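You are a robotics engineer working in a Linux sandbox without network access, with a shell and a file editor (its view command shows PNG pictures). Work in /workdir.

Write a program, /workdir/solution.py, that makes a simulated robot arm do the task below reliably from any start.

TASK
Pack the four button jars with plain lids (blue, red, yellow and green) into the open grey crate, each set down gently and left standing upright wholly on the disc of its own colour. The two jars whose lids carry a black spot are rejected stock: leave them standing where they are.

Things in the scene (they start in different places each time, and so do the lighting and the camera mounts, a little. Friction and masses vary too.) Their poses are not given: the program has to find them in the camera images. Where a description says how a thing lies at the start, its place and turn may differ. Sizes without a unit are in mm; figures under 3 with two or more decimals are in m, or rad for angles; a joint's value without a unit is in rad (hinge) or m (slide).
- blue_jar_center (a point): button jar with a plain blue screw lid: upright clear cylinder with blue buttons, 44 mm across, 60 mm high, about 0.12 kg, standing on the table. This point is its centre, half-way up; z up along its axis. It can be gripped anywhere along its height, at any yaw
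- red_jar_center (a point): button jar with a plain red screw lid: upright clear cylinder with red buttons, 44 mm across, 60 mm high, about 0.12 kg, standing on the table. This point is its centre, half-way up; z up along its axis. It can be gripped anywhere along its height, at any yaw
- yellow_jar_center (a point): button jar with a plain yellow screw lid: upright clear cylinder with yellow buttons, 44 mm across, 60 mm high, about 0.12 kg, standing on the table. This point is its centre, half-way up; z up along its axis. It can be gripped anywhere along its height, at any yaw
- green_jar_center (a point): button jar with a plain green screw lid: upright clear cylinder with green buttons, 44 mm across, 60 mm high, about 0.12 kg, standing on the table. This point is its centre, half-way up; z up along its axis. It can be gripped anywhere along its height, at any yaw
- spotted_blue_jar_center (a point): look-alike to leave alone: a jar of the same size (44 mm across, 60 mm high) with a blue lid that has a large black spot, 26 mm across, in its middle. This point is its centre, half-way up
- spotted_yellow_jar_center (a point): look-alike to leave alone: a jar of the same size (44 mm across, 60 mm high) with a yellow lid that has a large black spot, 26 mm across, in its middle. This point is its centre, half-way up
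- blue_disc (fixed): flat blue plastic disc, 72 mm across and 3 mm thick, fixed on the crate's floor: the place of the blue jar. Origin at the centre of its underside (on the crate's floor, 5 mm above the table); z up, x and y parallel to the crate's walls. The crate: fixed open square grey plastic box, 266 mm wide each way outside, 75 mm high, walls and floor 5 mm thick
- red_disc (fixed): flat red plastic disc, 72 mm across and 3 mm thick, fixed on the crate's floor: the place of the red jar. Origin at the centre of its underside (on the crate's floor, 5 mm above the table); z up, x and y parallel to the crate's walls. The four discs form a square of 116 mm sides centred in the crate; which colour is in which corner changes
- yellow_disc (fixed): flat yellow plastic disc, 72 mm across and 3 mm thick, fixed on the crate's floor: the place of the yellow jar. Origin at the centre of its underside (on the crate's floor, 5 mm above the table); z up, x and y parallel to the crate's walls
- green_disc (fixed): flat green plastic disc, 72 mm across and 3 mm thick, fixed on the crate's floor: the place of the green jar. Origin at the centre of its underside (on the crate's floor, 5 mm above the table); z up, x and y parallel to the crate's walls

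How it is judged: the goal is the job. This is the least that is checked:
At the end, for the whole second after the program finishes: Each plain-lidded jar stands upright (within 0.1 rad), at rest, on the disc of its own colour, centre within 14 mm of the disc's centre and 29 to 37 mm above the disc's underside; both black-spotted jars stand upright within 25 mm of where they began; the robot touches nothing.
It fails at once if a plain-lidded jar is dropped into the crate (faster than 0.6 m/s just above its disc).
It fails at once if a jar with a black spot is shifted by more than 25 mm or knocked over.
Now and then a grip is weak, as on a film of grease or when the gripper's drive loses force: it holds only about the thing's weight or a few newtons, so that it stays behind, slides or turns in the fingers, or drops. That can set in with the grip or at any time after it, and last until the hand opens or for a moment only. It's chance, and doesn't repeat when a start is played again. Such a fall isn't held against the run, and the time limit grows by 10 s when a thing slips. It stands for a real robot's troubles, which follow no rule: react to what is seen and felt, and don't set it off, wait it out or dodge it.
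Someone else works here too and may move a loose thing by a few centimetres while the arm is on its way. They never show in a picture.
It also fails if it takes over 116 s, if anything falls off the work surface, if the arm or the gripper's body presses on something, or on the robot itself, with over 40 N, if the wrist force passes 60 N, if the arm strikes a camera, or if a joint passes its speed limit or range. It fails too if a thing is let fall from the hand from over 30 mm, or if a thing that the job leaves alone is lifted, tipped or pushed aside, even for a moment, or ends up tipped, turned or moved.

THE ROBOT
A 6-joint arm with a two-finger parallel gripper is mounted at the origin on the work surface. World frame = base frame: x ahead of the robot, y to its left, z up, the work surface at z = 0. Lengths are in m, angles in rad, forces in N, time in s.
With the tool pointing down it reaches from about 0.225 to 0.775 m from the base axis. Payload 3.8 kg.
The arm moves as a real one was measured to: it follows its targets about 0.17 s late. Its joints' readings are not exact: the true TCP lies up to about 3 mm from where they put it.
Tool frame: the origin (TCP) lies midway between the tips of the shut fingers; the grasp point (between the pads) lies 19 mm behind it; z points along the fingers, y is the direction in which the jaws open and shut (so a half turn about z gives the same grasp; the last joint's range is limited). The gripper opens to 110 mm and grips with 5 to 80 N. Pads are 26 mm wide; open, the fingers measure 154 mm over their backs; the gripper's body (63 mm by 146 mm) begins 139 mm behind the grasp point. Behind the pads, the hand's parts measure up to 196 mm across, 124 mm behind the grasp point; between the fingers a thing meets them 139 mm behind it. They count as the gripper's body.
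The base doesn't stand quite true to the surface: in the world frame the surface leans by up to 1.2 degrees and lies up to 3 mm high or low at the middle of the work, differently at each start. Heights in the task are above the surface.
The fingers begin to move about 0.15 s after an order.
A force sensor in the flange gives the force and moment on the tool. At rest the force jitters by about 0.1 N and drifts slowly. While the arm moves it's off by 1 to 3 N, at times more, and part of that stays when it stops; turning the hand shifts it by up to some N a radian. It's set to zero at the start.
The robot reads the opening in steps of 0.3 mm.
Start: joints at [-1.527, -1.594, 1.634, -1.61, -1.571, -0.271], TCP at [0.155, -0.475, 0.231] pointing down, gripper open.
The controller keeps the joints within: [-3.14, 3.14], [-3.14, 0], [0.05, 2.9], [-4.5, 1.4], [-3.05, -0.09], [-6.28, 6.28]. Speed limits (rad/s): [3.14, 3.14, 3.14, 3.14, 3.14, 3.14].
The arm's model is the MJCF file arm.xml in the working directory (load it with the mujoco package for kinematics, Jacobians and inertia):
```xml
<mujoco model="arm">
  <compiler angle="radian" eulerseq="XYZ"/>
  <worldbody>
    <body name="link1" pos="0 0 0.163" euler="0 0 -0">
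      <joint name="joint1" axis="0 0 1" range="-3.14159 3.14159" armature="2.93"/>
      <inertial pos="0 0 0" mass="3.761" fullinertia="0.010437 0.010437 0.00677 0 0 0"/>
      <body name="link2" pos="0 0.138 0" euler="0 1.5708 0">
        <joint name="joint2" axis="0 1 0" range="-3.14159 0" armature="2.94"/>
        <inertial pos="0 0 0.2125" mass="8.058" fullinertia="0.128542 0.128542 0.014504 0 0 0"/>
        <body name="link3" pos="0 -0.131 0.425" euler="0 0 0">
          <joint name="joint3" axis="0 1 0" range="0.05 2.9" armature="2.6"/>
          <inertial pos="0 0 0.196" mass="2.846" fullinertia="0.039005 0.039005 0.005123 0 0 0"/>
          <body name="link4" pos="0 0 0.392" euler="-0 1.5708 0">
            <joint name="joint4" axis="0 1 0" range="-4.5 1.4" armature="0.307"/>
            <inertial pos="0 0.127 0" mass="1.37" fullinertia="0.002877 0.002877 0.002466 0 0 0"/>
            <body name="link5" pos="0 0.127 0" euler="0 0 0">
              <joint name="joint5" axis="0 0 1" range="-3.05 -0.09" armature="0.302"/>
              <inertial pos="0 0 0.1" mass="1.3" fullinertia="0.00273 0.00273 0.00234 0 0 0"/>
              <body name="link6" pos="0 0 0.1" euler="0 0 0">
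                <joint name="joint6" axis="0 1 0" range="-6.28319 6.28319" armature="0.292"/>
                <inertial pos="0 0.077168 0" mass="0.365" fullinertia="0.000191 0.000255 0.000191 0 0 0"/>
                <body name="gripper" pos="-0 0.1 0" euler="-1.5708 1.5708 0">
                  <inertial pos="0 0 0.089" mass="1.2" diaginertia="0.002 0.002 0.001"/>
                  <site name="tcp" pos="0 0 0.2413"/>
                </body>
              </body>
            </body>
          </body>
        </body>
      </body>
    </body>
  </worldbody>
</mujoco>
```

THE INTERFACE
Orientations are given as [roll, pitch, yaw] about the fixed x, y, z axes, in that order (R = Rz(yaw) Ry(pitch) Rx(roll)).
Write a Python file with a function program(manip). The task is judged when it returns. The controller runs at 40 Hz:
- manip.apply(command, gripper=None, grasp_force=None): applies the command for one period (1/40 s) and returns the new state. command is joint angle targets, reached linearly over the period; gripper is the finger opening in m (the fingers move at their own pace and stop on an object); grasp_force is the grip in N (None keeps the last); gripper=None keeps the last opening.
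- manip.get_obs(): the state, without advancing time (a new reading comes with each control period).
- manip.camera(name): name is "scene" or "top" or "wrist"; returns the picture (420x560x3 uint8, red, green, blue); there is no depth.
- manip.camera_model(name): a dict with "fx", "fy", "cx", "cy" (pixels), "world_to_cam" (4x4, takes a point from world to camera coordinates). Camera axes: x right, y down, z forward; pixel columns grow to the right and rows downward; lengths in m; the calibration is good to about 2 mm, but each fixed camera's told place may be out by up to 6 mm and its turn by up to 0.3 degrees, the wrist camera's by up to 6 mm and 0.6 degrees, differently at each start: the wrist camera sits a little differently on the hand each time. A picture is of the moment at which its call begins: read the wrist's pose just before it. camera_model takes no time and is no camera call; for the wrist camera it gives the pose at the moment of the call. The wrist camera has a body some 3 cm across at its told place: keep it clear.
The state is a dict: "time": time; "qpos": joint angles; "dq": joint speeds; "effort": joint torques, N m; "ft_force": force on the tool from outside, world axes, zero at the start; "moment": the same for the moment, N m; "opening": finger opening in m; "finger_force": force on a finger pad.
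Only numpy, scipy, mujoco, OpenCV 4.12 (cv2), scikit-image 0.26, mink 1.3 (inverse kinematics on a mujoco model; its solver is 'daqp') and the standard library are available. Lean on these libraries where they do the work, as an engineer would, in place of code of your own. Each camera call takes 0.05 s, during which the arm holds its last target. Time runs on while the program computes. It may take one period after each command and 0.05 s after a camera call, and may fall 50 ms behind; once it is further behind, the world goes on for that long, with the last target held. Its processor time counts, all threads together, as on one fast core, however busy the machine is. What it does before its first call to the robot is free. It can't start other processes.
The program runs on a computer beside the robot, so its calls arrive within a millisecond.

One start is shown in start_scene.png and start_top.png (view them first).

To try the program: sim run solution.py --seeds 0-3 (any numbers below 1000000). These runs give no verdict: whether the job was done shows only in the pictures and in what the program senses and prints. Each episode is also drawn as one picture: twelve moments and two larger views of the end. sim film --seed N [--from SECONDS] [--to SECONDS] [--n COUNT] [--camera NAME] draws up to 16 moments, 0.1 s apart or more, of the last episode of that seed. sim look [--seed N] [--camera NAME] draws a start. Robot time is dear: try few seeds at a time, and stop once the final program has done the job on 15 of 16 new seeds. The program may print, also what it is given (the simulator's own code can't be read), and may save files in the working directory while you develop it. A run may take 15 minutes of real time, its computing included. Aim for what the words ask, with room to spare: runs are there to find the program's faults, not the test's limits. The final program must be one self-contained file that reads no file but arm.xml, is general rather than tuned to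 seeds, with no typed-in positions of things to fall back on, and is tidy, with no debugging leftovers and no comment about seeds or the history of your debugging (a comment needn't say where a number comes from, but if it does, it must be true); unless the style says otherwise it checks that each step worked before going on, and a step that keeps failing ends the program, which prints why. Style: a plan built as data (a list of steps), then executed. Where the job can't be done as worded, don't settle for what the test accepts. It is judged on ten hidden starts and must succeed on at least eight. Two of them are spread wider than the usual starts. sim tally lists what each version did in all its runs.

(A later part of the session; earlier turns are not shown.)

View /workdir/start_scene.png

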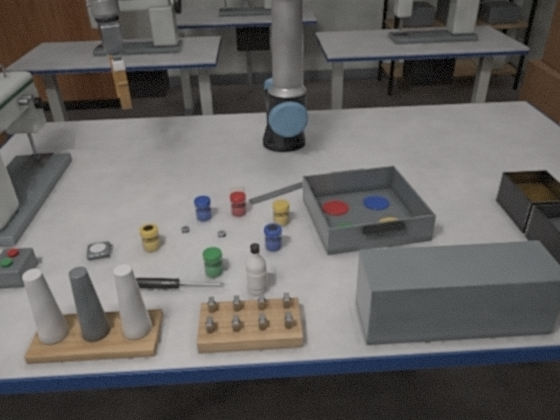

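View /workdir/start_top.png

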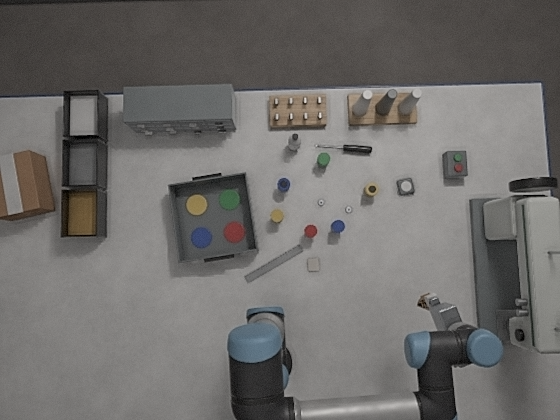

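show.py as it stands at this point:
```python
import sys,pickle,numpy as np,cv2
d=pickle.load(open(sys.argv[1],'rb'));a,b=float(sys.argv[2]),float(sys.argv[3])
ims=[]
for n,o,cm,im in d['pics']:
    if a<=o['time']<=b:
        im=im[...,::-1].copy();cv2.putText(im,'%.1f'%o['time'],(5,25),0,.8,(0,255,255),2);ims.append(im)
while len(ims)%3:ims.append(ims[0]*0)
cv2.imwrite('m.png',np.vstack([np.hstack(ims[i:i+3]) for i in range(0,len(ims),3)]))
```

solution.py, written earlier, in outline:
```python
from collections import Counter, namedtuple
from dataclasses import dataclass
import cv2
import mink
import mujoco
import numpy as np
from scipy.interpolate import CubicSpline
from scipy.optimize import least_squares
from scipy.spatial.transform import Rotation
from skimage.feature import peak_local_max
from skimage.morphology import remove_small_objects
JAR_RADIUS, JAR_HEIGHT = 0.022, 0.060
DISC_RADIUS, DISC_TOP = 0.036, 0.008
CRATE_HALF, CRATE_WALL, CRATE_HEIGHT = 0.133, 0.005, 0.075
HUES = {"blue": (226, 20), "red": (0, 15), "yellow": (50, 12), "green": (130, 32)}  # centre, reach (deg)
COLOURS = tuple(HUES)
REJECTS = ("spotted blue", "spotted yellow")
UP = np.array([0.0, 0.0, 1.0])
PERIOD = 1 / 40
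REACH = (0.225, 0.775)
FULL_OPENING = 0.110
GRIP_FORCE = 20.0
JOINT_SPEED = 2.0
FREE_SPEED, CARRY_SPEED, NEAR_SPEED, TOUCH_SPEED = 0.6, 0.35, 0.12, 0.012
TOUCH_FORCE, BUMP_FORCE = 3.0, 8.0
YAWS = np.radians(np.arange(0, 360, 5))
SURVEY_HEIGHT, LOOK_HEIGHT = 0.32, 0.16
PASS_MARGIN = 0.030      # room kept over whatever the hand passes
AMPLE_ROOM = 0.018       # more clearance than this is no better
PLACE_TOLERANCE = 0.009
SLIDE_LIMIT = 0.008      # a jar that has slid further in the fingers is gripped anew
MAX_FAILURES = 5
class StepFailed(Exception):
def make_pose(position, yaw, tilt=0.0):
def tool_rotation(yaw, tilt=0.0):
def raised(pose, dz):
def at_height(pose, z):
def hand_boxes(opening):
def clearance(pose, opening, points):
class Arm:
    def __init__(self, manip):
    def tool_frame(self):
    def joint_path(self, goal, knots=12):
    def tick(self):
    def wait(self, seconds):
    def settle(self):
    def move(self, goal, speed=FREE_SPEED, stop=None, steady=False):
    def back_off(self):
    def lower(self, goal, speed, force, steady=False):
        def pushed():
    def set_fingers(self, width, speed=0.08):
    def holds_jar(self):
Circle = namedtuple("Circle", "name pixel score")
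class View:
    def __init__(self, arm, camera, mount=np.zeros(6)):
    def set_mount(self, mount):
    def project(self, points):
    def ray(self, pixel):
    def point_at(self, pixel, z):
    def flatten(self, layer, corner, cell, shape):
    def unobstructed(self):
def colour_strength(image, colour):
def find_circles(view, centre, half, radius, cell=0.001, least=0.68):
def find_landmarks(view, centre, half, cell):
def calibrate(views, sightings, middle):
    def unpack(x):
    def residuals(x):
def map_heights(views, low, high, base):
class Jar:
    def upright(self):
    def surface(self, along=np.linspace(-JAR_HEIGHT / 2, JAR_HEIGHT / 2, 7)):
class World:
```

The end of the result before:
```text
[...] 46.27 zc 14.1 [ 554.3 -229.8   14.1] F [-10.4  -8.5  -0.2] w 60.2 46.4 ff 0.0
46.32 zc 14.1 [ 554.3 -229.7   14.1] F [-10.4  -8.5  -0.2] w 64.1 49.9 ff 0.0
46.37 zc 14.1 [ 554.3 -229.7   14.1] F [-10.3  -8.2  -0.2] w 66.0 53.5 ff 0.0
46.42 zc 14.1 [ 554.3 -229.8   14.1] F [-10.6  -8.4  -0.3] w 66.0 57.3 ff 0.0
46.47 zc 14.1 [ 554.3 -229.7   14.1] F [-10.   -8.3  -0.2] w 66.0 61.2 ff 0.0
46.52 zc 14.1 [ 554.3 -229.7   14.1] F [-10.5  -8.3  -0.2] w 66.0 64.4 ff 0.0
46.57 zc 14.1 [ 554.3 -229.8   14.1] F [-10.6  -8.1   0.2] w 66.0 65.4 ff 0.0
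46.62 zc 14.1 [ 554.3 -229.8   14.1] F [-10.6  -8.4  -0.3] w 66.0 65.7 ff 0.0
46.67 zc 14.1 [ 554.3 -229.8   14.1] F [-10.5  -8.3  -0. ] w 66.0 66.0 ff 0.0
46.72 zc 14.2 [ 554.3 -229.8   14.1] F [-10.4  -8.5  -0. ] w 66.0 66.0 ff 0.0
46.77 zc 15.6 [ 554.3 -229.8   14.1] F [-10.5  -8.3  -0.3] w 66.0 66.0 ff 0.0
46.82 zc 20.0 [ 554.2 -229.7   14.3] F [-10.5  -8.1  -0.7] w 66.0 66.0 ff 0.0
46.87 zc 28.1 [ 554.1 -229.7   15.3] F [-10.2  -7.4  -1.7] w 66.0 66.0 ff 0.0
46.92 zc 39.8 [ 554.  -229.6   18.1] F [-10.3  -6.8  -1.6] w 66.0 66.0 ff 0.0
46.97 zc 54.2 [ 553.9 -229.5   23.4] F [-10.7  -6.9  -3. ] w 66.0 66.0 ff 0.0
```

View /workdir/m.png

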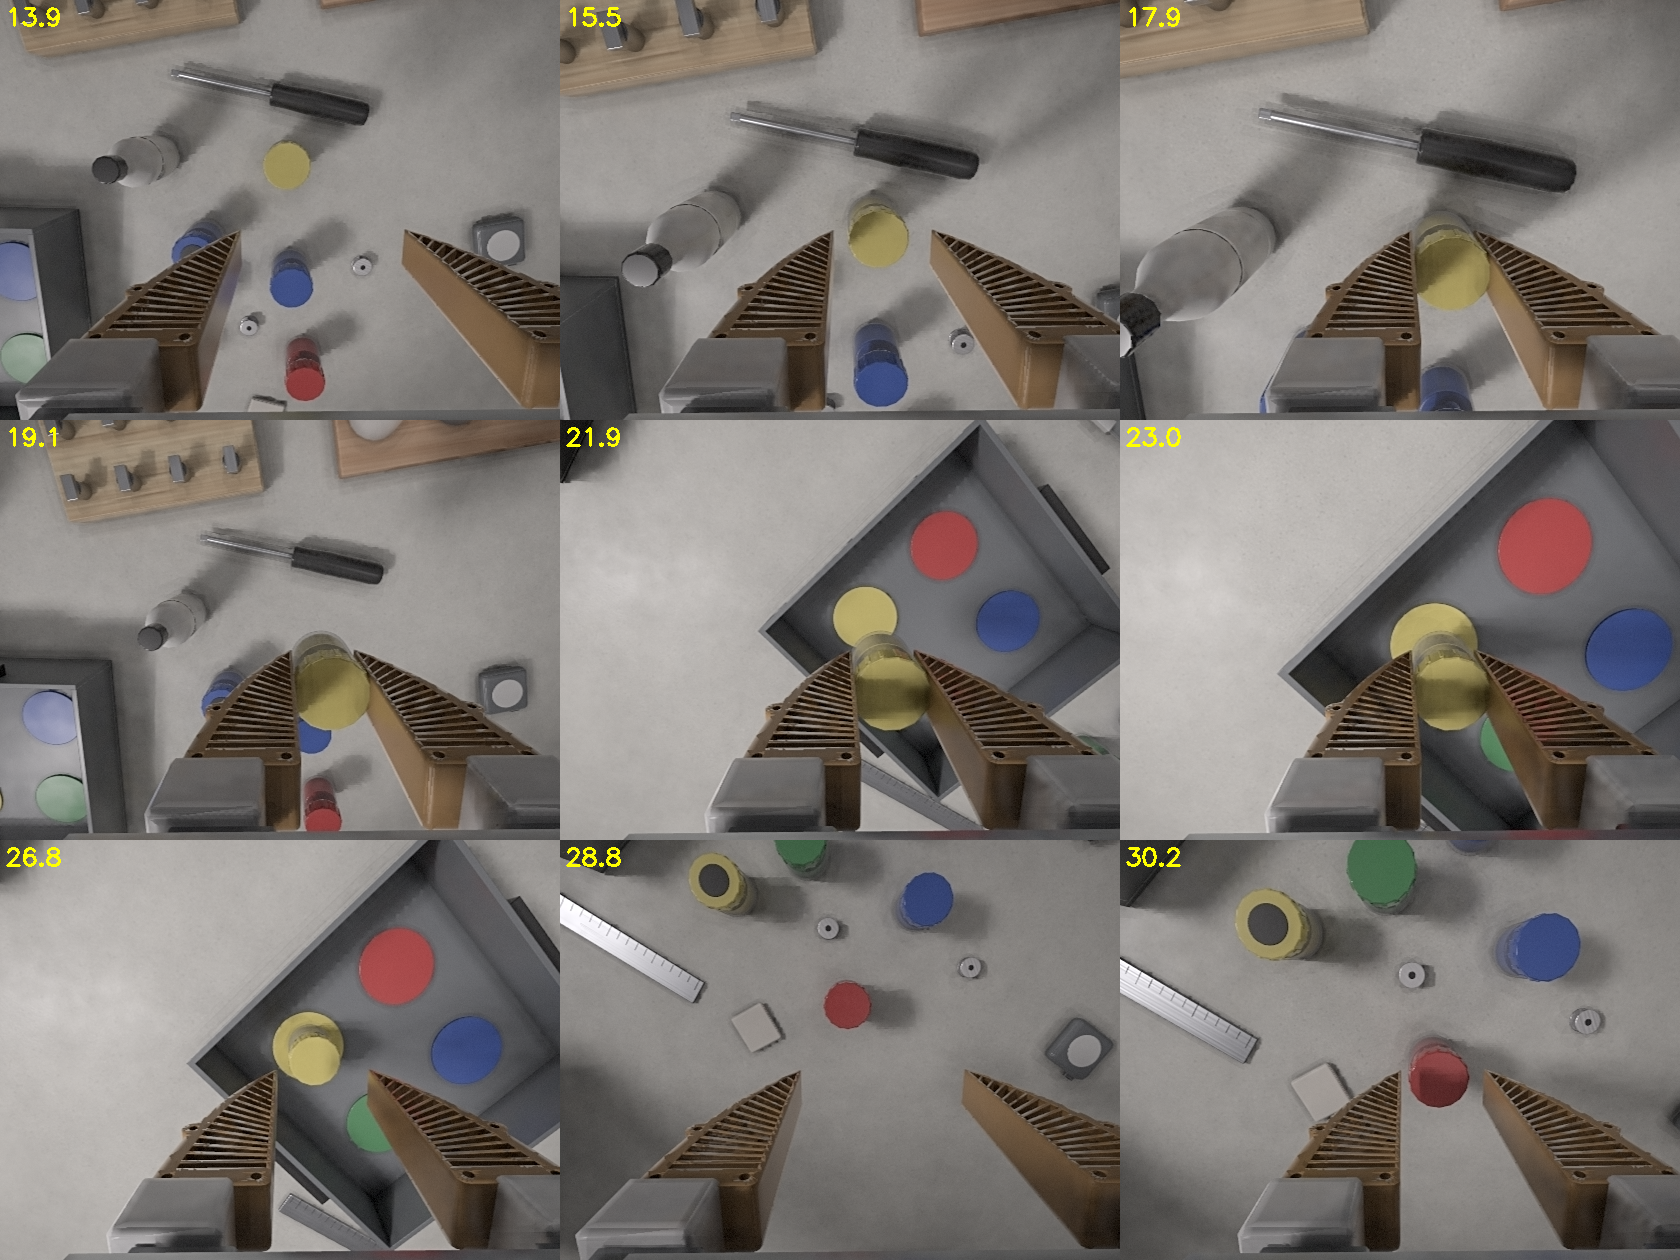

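```bash
cd /workdir; cat > lay.py <<'E'

def lay(p,colour,xy,yaw_place):
    """development only: pick a standing jar with a tilted hand and lay it on its side at xy"""
    a,w=p.arm,p.world;j=w.jars[colour]
    opts=[(make_pose(j.centre+.008*tool_rotation(y,-np.pi/4)[:,2],y,-np.pi/4),.066,0) for y in YAWS[::2] if np.linalg.norm((j.centre-.34*tool_rotation(y,-np.pi/4)[:,2])[:2])>.33]
    g=p.best_grasp(opts,w.obstacles_near(j.centre,.35,colour));print('lay',colour,g)
    a.width=.066;a.move(at_height(g.pose,.17));a.lower(g.pose,.15,8);a.set_fingers(.022);print(a.state['opening'])
    a.move(at_height(g.pose,.19),.3)
    c=np.array([*xy,w.floor(np.array(xy))+.022]);R=tool_rotation(yaw_place,np.pi/4)
    goal=make_pose(c+.008*R[:,2],yaw_place,np.pi/4)
    print('room',clearance(goal,.066,w.obstacles(colour)))
    a.move(at_height(goal,.19),.35);a.lower(raised(goal,.008),.2,8);print(a.lower(raised(goal,-.006),.012,3,True),a.pose-goal)
    a.set_fingers(.066);a.move(at_height(goal,.19),.3);a.width=.11
    w.jars[colour]=Jar(c,-tool_rotation(yaw_place)[:,0]);print('TRUE',colour,w.jars[colour])
E
cat > h1.py <<'E'
def program(manip):
    p=Packer(manip);p.survey();w=p.world
    def tocentre(xy): d=xy-w.crate;return np.arctan2(d[1],d[0])%(2*np.pi)
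    jobs=[('yellow',w.discs['yellow'],tocentre(w.discs['yellow'])),('red',(.42,-.34),np.pi/2),('blue',w.crate+.9*((w.discs['blue']+w.discs['red'])/2-w.crate),np.pi/2)]
    for c,xy,y in jobs:
        lay(p,c,xy,y);xy=np.array(xy)
        p.look_at(xy,np.pi,.22);p.look_at(xy+[0,.05],np.pi/2,.16)
    p.arm.move(p.arm.home);View(p.arm,'top')
E
cat solution.py lay.py h1.py wrap.py > dev.py; sim run dev.py --seeds 0; python show.py data/run001* 13 200
```

View /workdir/m.png

```text
seed 0: ran (73.11 s, 1.41 s of it while the program computed)
  peaks (forces smoothed over 0.04 s; joint_speed as a share of its limit): {'wrist_N': 42.51, 'joint_speed': 0.6}
  printed:
    lay yellow Grasp(pose=array([ 0.68238845, -0.2463948 ,  0.01990092,  2.61799388, -0.78539816]), opening=0.066, room=np.float64(0.022501823928939877))
    0.04186
    room 0.0023571702448468845
    False [ 0.          0.         -0.00062881  0.          0.        ]
    TRUE yellow Jar(centre=array([0.51041798, 0.21838473, 0.03410664]), axis=array([ 0.55796422, -0.829865  , -0.        ]))
    lay red Grasp(pose=array([ 0.43311237, -0.22814906,  0.02081258,  0.34906585, -0.78539816]), opening=0.066, room=np.float64(0.013950455023102458))
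    0.04186
    room 0.035380577765509486
    False [0.         0.         0.00219687 0.         0.        ]
    TRUE red Jar(centre=array([ 0.42      , -0.34      ,  0.01651487]), axis=array([-2.22044605e-16, -1.00000000e+00, -0.00000000e+00]))
    lay blue Grasp(pose=array([ 0.56090431, -0.22579947,  0.02047186,  3.66519143, -0.78539816]), opening=0.066, room=np.float64(0.0167396839771366))
    0.04186
    room -0.007418842493331149
    False [0.         0.         0.00289643 0.         0.        ]
    TRUE blue Jar(centre=array([0.60741884, 0.14037097, 0.02948842]), axis=array([-2.22044605e-16, -1.00000000e+00, -0.00000000e+00]))
    data/run001_2818.pkl [ 2.9  1.7  1.7 -4.4 -7.5 10.8] [-0.0025  0.0176  0.0016]
seed 0 drawn, picture: /workdir/pics/film_5_0.png
1 run
```

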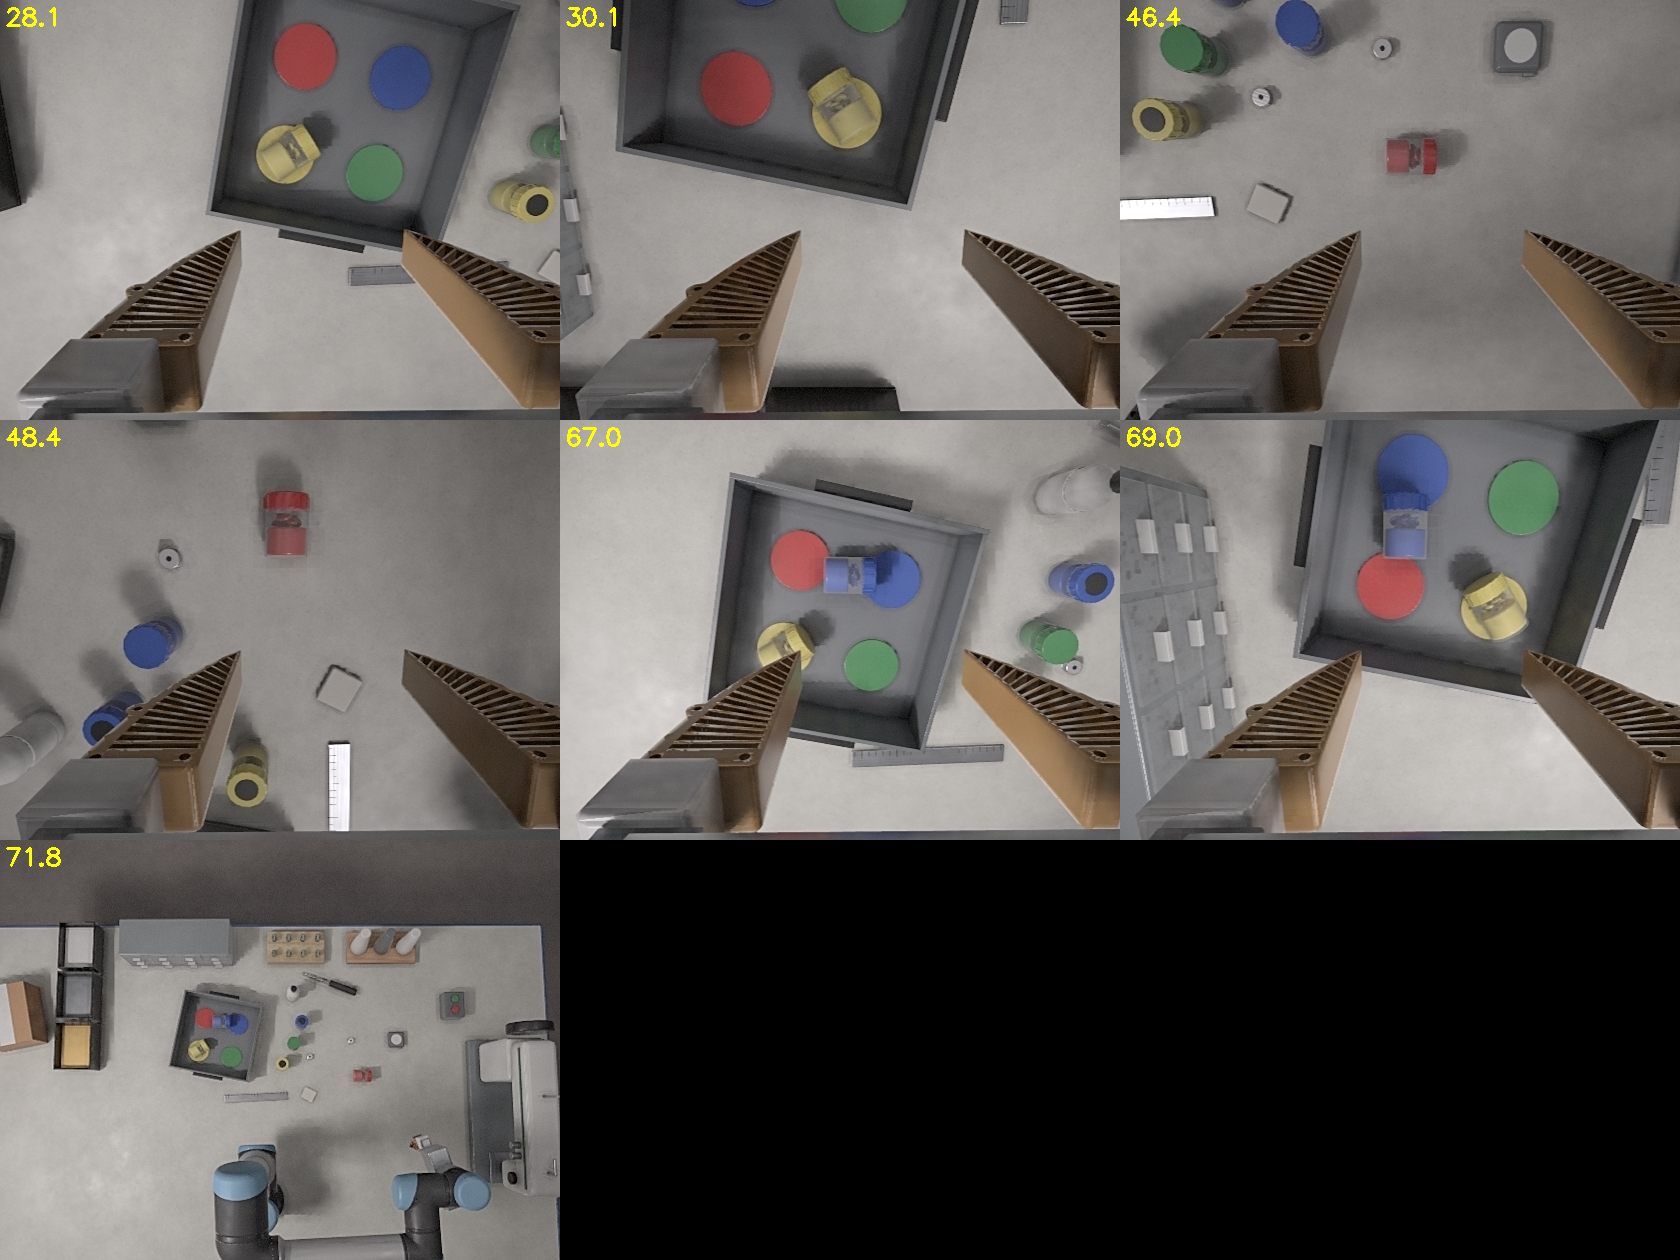

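```bash
cd /workdir; cat > off.py <<'E'
import pickle,numpy as np,cv2,glob,importlib
import solution as S
from solution import *
class Fake:
    def __init__(s,p): s.p=p
    def get_obs(s): return s.p[1]
    def camera_model(s,n): return s.p[2]
    def camera(s,n): return s.p[3]
def load(pat):
    d=pickle.load(open(glob.glob('data/'+pat+'*')[0],'rb'))
    arm=Arm(Fake(d['pics'][0]));V={}
    for p in d['pics']:
        arm.manip=Fake(p);V[round(p[1]['time'],1)]=View(arm,p[0],d['mount'] if p[0]=='wrist' else np.zeros(6))
    w=World(d['plane'],d['discs']);w.clutter=d['clutter']
    return d,V,w
E
cat > t3.py <<'E'
from off import *
d,V,w=load('run001')
F=np.array([[o['time'],*o['ft_force']] for q,_,o in d['tr']]);dF=np.linalg.norm(F[6:,1:]-F[:-6,1:],axis=1);print([(round(t,1),round(f)) for t,f in zip(F[6:,0],dF) if f>9][::3])
T={'yellow':(.5104,.2184,.034),'red':(.42,-.34,.0165),'blue':(.607,.140,.0295)}
r1=[];r2=[]
for t,c in zip([t for t in V if t>20],['yellow']*2+['red']*2+['blue']*2):
    f=V[t].flatten(V[t].image,np.array(T[c])-[.07,.07,0],.0005,(280,280));r1.append(f[...,::-1]*255);r2.append(cv2.cvtColor(colour_strength(f,c)*350,cv2.COLOR_GRAY2BGR))
cv2.imwrite('m.png',np.vstack([np.hstack(r1),np.hstack(r2)]))
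E
python t3.py
```

View /workdir/m.png

```text
[(np.float64(24.6), 10), (np.float64(24.6), 14), (np.float64(24.8), 10), (np.float64(41.8), 11), (np.float64(62.9), 11), (np.float64(63.5), 27), (np.float64(63.6), 36), (np.float64(63.7), 16), (np.float64(64.1), 23), (np.float64(64.2), 41), (np.float64(64.2), 20)]
[ WARN:0@0.684] global loadsave.cpp:1063 imwrite_ Unsupported depth image for selected encoder is fallbacked to CV_8U.
```

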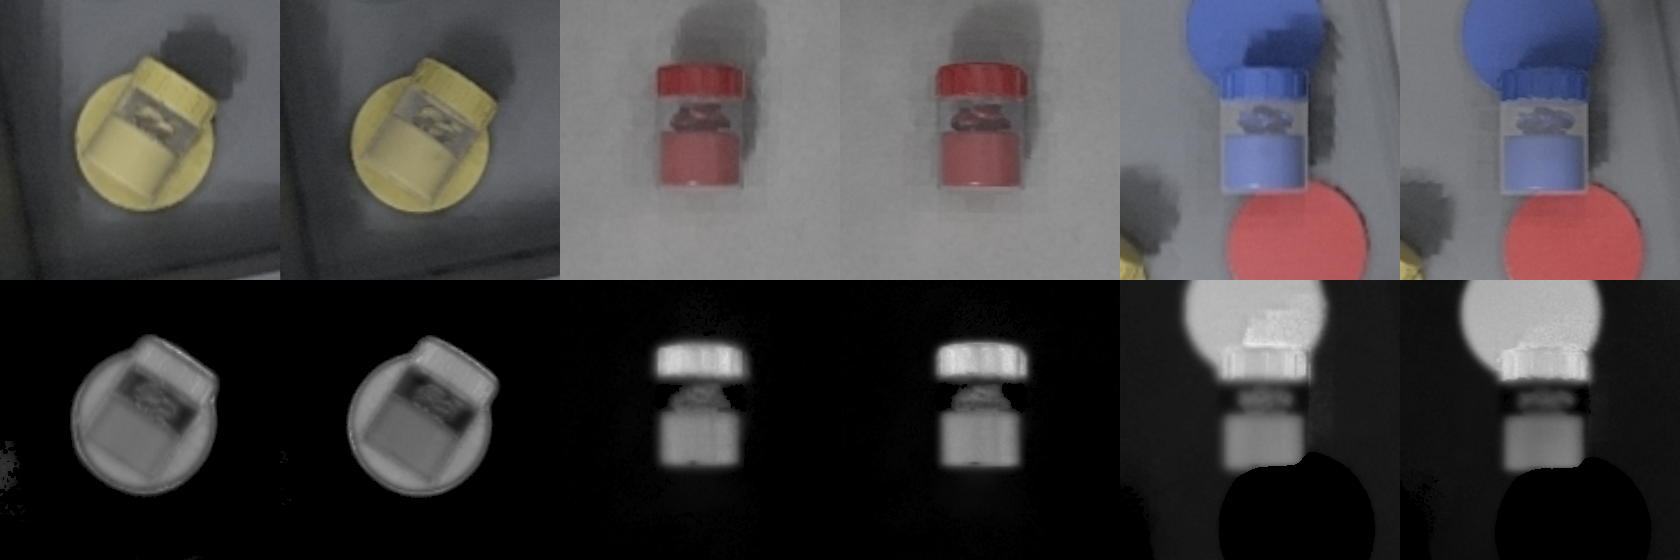

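```bash
cd /workdir; cat > t4.py <<'E'
from off import *
d,V,w=load('run001')
for c,y in(((.5104,.2184,.034),np.arctan2(.83,-.558)),((.607,.140,.0295),np.pi/2)):
    g=make_pose(np.array(c)+.008*tool_rotation(y,np.pi/4)[:,2],y,np.pi/4)
    for n,P in(('walls',w.walls),('clutter',w.clutter)):
        r=[clearance(g,.066,p[None]) for p in P];i=np.argmin(r);print(n,r[i],P[i],(P[i]-g[:3])@tool_rotation(y,np.pi/4))
print(w.crate,w.crate_yaw,w.discs)
v=V[67.0];im=(v.image[...,::-1]*255).astype(np.uint8).copy();im=cv2.resize(im,None,fx=2,fy=2)
for P,col in((w.walls[:200],(0,0,255)),(w.clutter,(0,255,255))):
    for u in v.project(P):cv2.circle(im,tuple((u*2).astype(int).tolist()),1,col,-1)
cv2.imwrite('m.png',im)
E
python t4.py;python trace.py_ data/run001* 62.4 64.4 3
```

View /workdir/m.png

```text
walls 0.01759046322257348 [0.67476891 0.07587809 0.07618323] [-0.11865259  0.05689146 -0.18630868]
clutter 0.0023738871031235287 [0.68 0.06 0.12] [-0.09905078  0.05237389 -0.22867315]
walls -0.003907464269772124 [0.67376031 0.07064792 0.0760938 ] [-0.01609254  0.06676031 -0.08998611]
clutter -0.006999999999999923 [0.676 0.068 0.084] [-0.01237437  0.069      -0.09744901]
[0.55621158 0.15027551] -0.1905053054828973 {'blue': array([0.60228585, 0.08233393]), 'red': array([0.62393122, 0.19620699]), 'yellow': array([0.51041798, 0.21838473]), 'green': array([0.48821128, 0.10417638])}
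62.41 zc 29.5 [607.4 146.   31. ] F [ 2.  -2.4  5. ] w 22.0 41.9 ff 19.9
62.48 zc 28.6 [607.3 146.   30.2] F [ 1.9 -2.9  4.9] w 22.0 41.9 ff 19.9
62.56 zc 27.7 [607.3 146.   29.4] F [ 2.2 -2.7  4.7] w 22.0 41.9 ff 19.9
62.63 zc 26.9 [607.3 146.   28.6] F [ 2.  -2.4  4.8] w 22.0 41.9 ff 19.9
62.71 zc 26.0 [607.3 146.   27.7] F [ 2.5 -2.5  4.3] w 22.0 41.9 ff 19.9
62.78 zc 25.1 [607.4 146.   26.9] F [ 1.8 -4.1  8. ] w 22.0 41.9 ff 19.9
62.86 zc 26.7 [607.6 146.1  26.6] F [-1.1 -4.1 16.3] w 22.0 41.9 ff 20.0
62.93 zc 26.7 [607.7 146.1  26.7] F [ 0.4 -2.8 11.7] w 22.0 41.9 ff 20.0
63.01 zc 26.7 [607.6 146.1  26.8] F [ 1.7 -2.   8.2] w 22.0 41.9 ff 20.0
63.08 zc 26.7 [607.6 146.1  26.8] F [ 2.5 -2.   7.5] w 22.0 41.9 ff 20.0
63.16 zc 26.7 [607.6 146.1  26.8] F [ 2.7 -2.2  7.1] w 43.7 41.9 ff 20.0
63.23 zc 26.7 [607.6 146.1  26.9] F [ 2.8 -2.2  6.6] w 49.3 41.9 ff 20.0
63.31 zc 26.7 [607.6 146.1  26.9] F [ 1.7 -2.7  7. ] w 54.9 42.5 ff 6.7
63.38 zc 26.7 [607.5 146.1  26.8] F [ 2.4 -2.3  5.8] w 60.4 47.0 ff 0.0
63.46 zc 26.7 [607.3 146.1  26.6] F [-4.  -2.3  7. ] w 66.0 52.2 ff 3.0
63.53 zc 26.7 [606.2 146.2  26.2] F [-23.3  -5.   13.2] w 66.0 57.6 ff 12.2
63.61 zc 26.7 [604.9 146.4  25.9] F [-37.5  -7.3  19.8] w 66.0 61.2 ff 19.3
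63.68 zc 26.7 [604.8 146.4  26. ] F [-37.3  -7.3  19.6] w 66.0 61.5 ff 19.2
63.76 zc 26.7 [604.8 146.4  26. ] F [-37.3  -7.3  19.3] w 66.0 61.5 ff 19.2
63.83 zc 26.7 [604.8 146.4  26. ] F [-37.3  -7.   19.5] w 66.0 61.5 ff 19.2
63.91 zc 27.9 [604.8 146.4  26. ] F [-37.3  -7.4  19.1] w 66.0 61.5 ff 19.2
63.98 zc 32.5 [604.6 146.4  26.3] F [-37.4  -6.9  15.2] w 66.0 62.1 ff 19.2
64.06 zc 41.6 [603.9 146.3  27.8] F [-32.6  -5.4   0.8] w 66.0 64.4 ff 16.9
64.13 zc 55.4 [606.3 146.4  34.2] F [ 2.1 -0.7  5.2] w 66.0 65.7 ff 0.3
64.21 zc 73.3 [607.2 146.1  43.7] F [ 2.  -2.5  4.6] w 66.0 66.0 ff 0.0
64.28 zc 93.9 [607.4 146.   57. ] F [ 1.5 -2.8  4.8] w 66.0 66.0 ff 0.0
64.36 zc 115.6 [607.6 145.9  73.9] F [ 1.2 -2.5  5.7] w 66.0 66.0 ff 0.0
```

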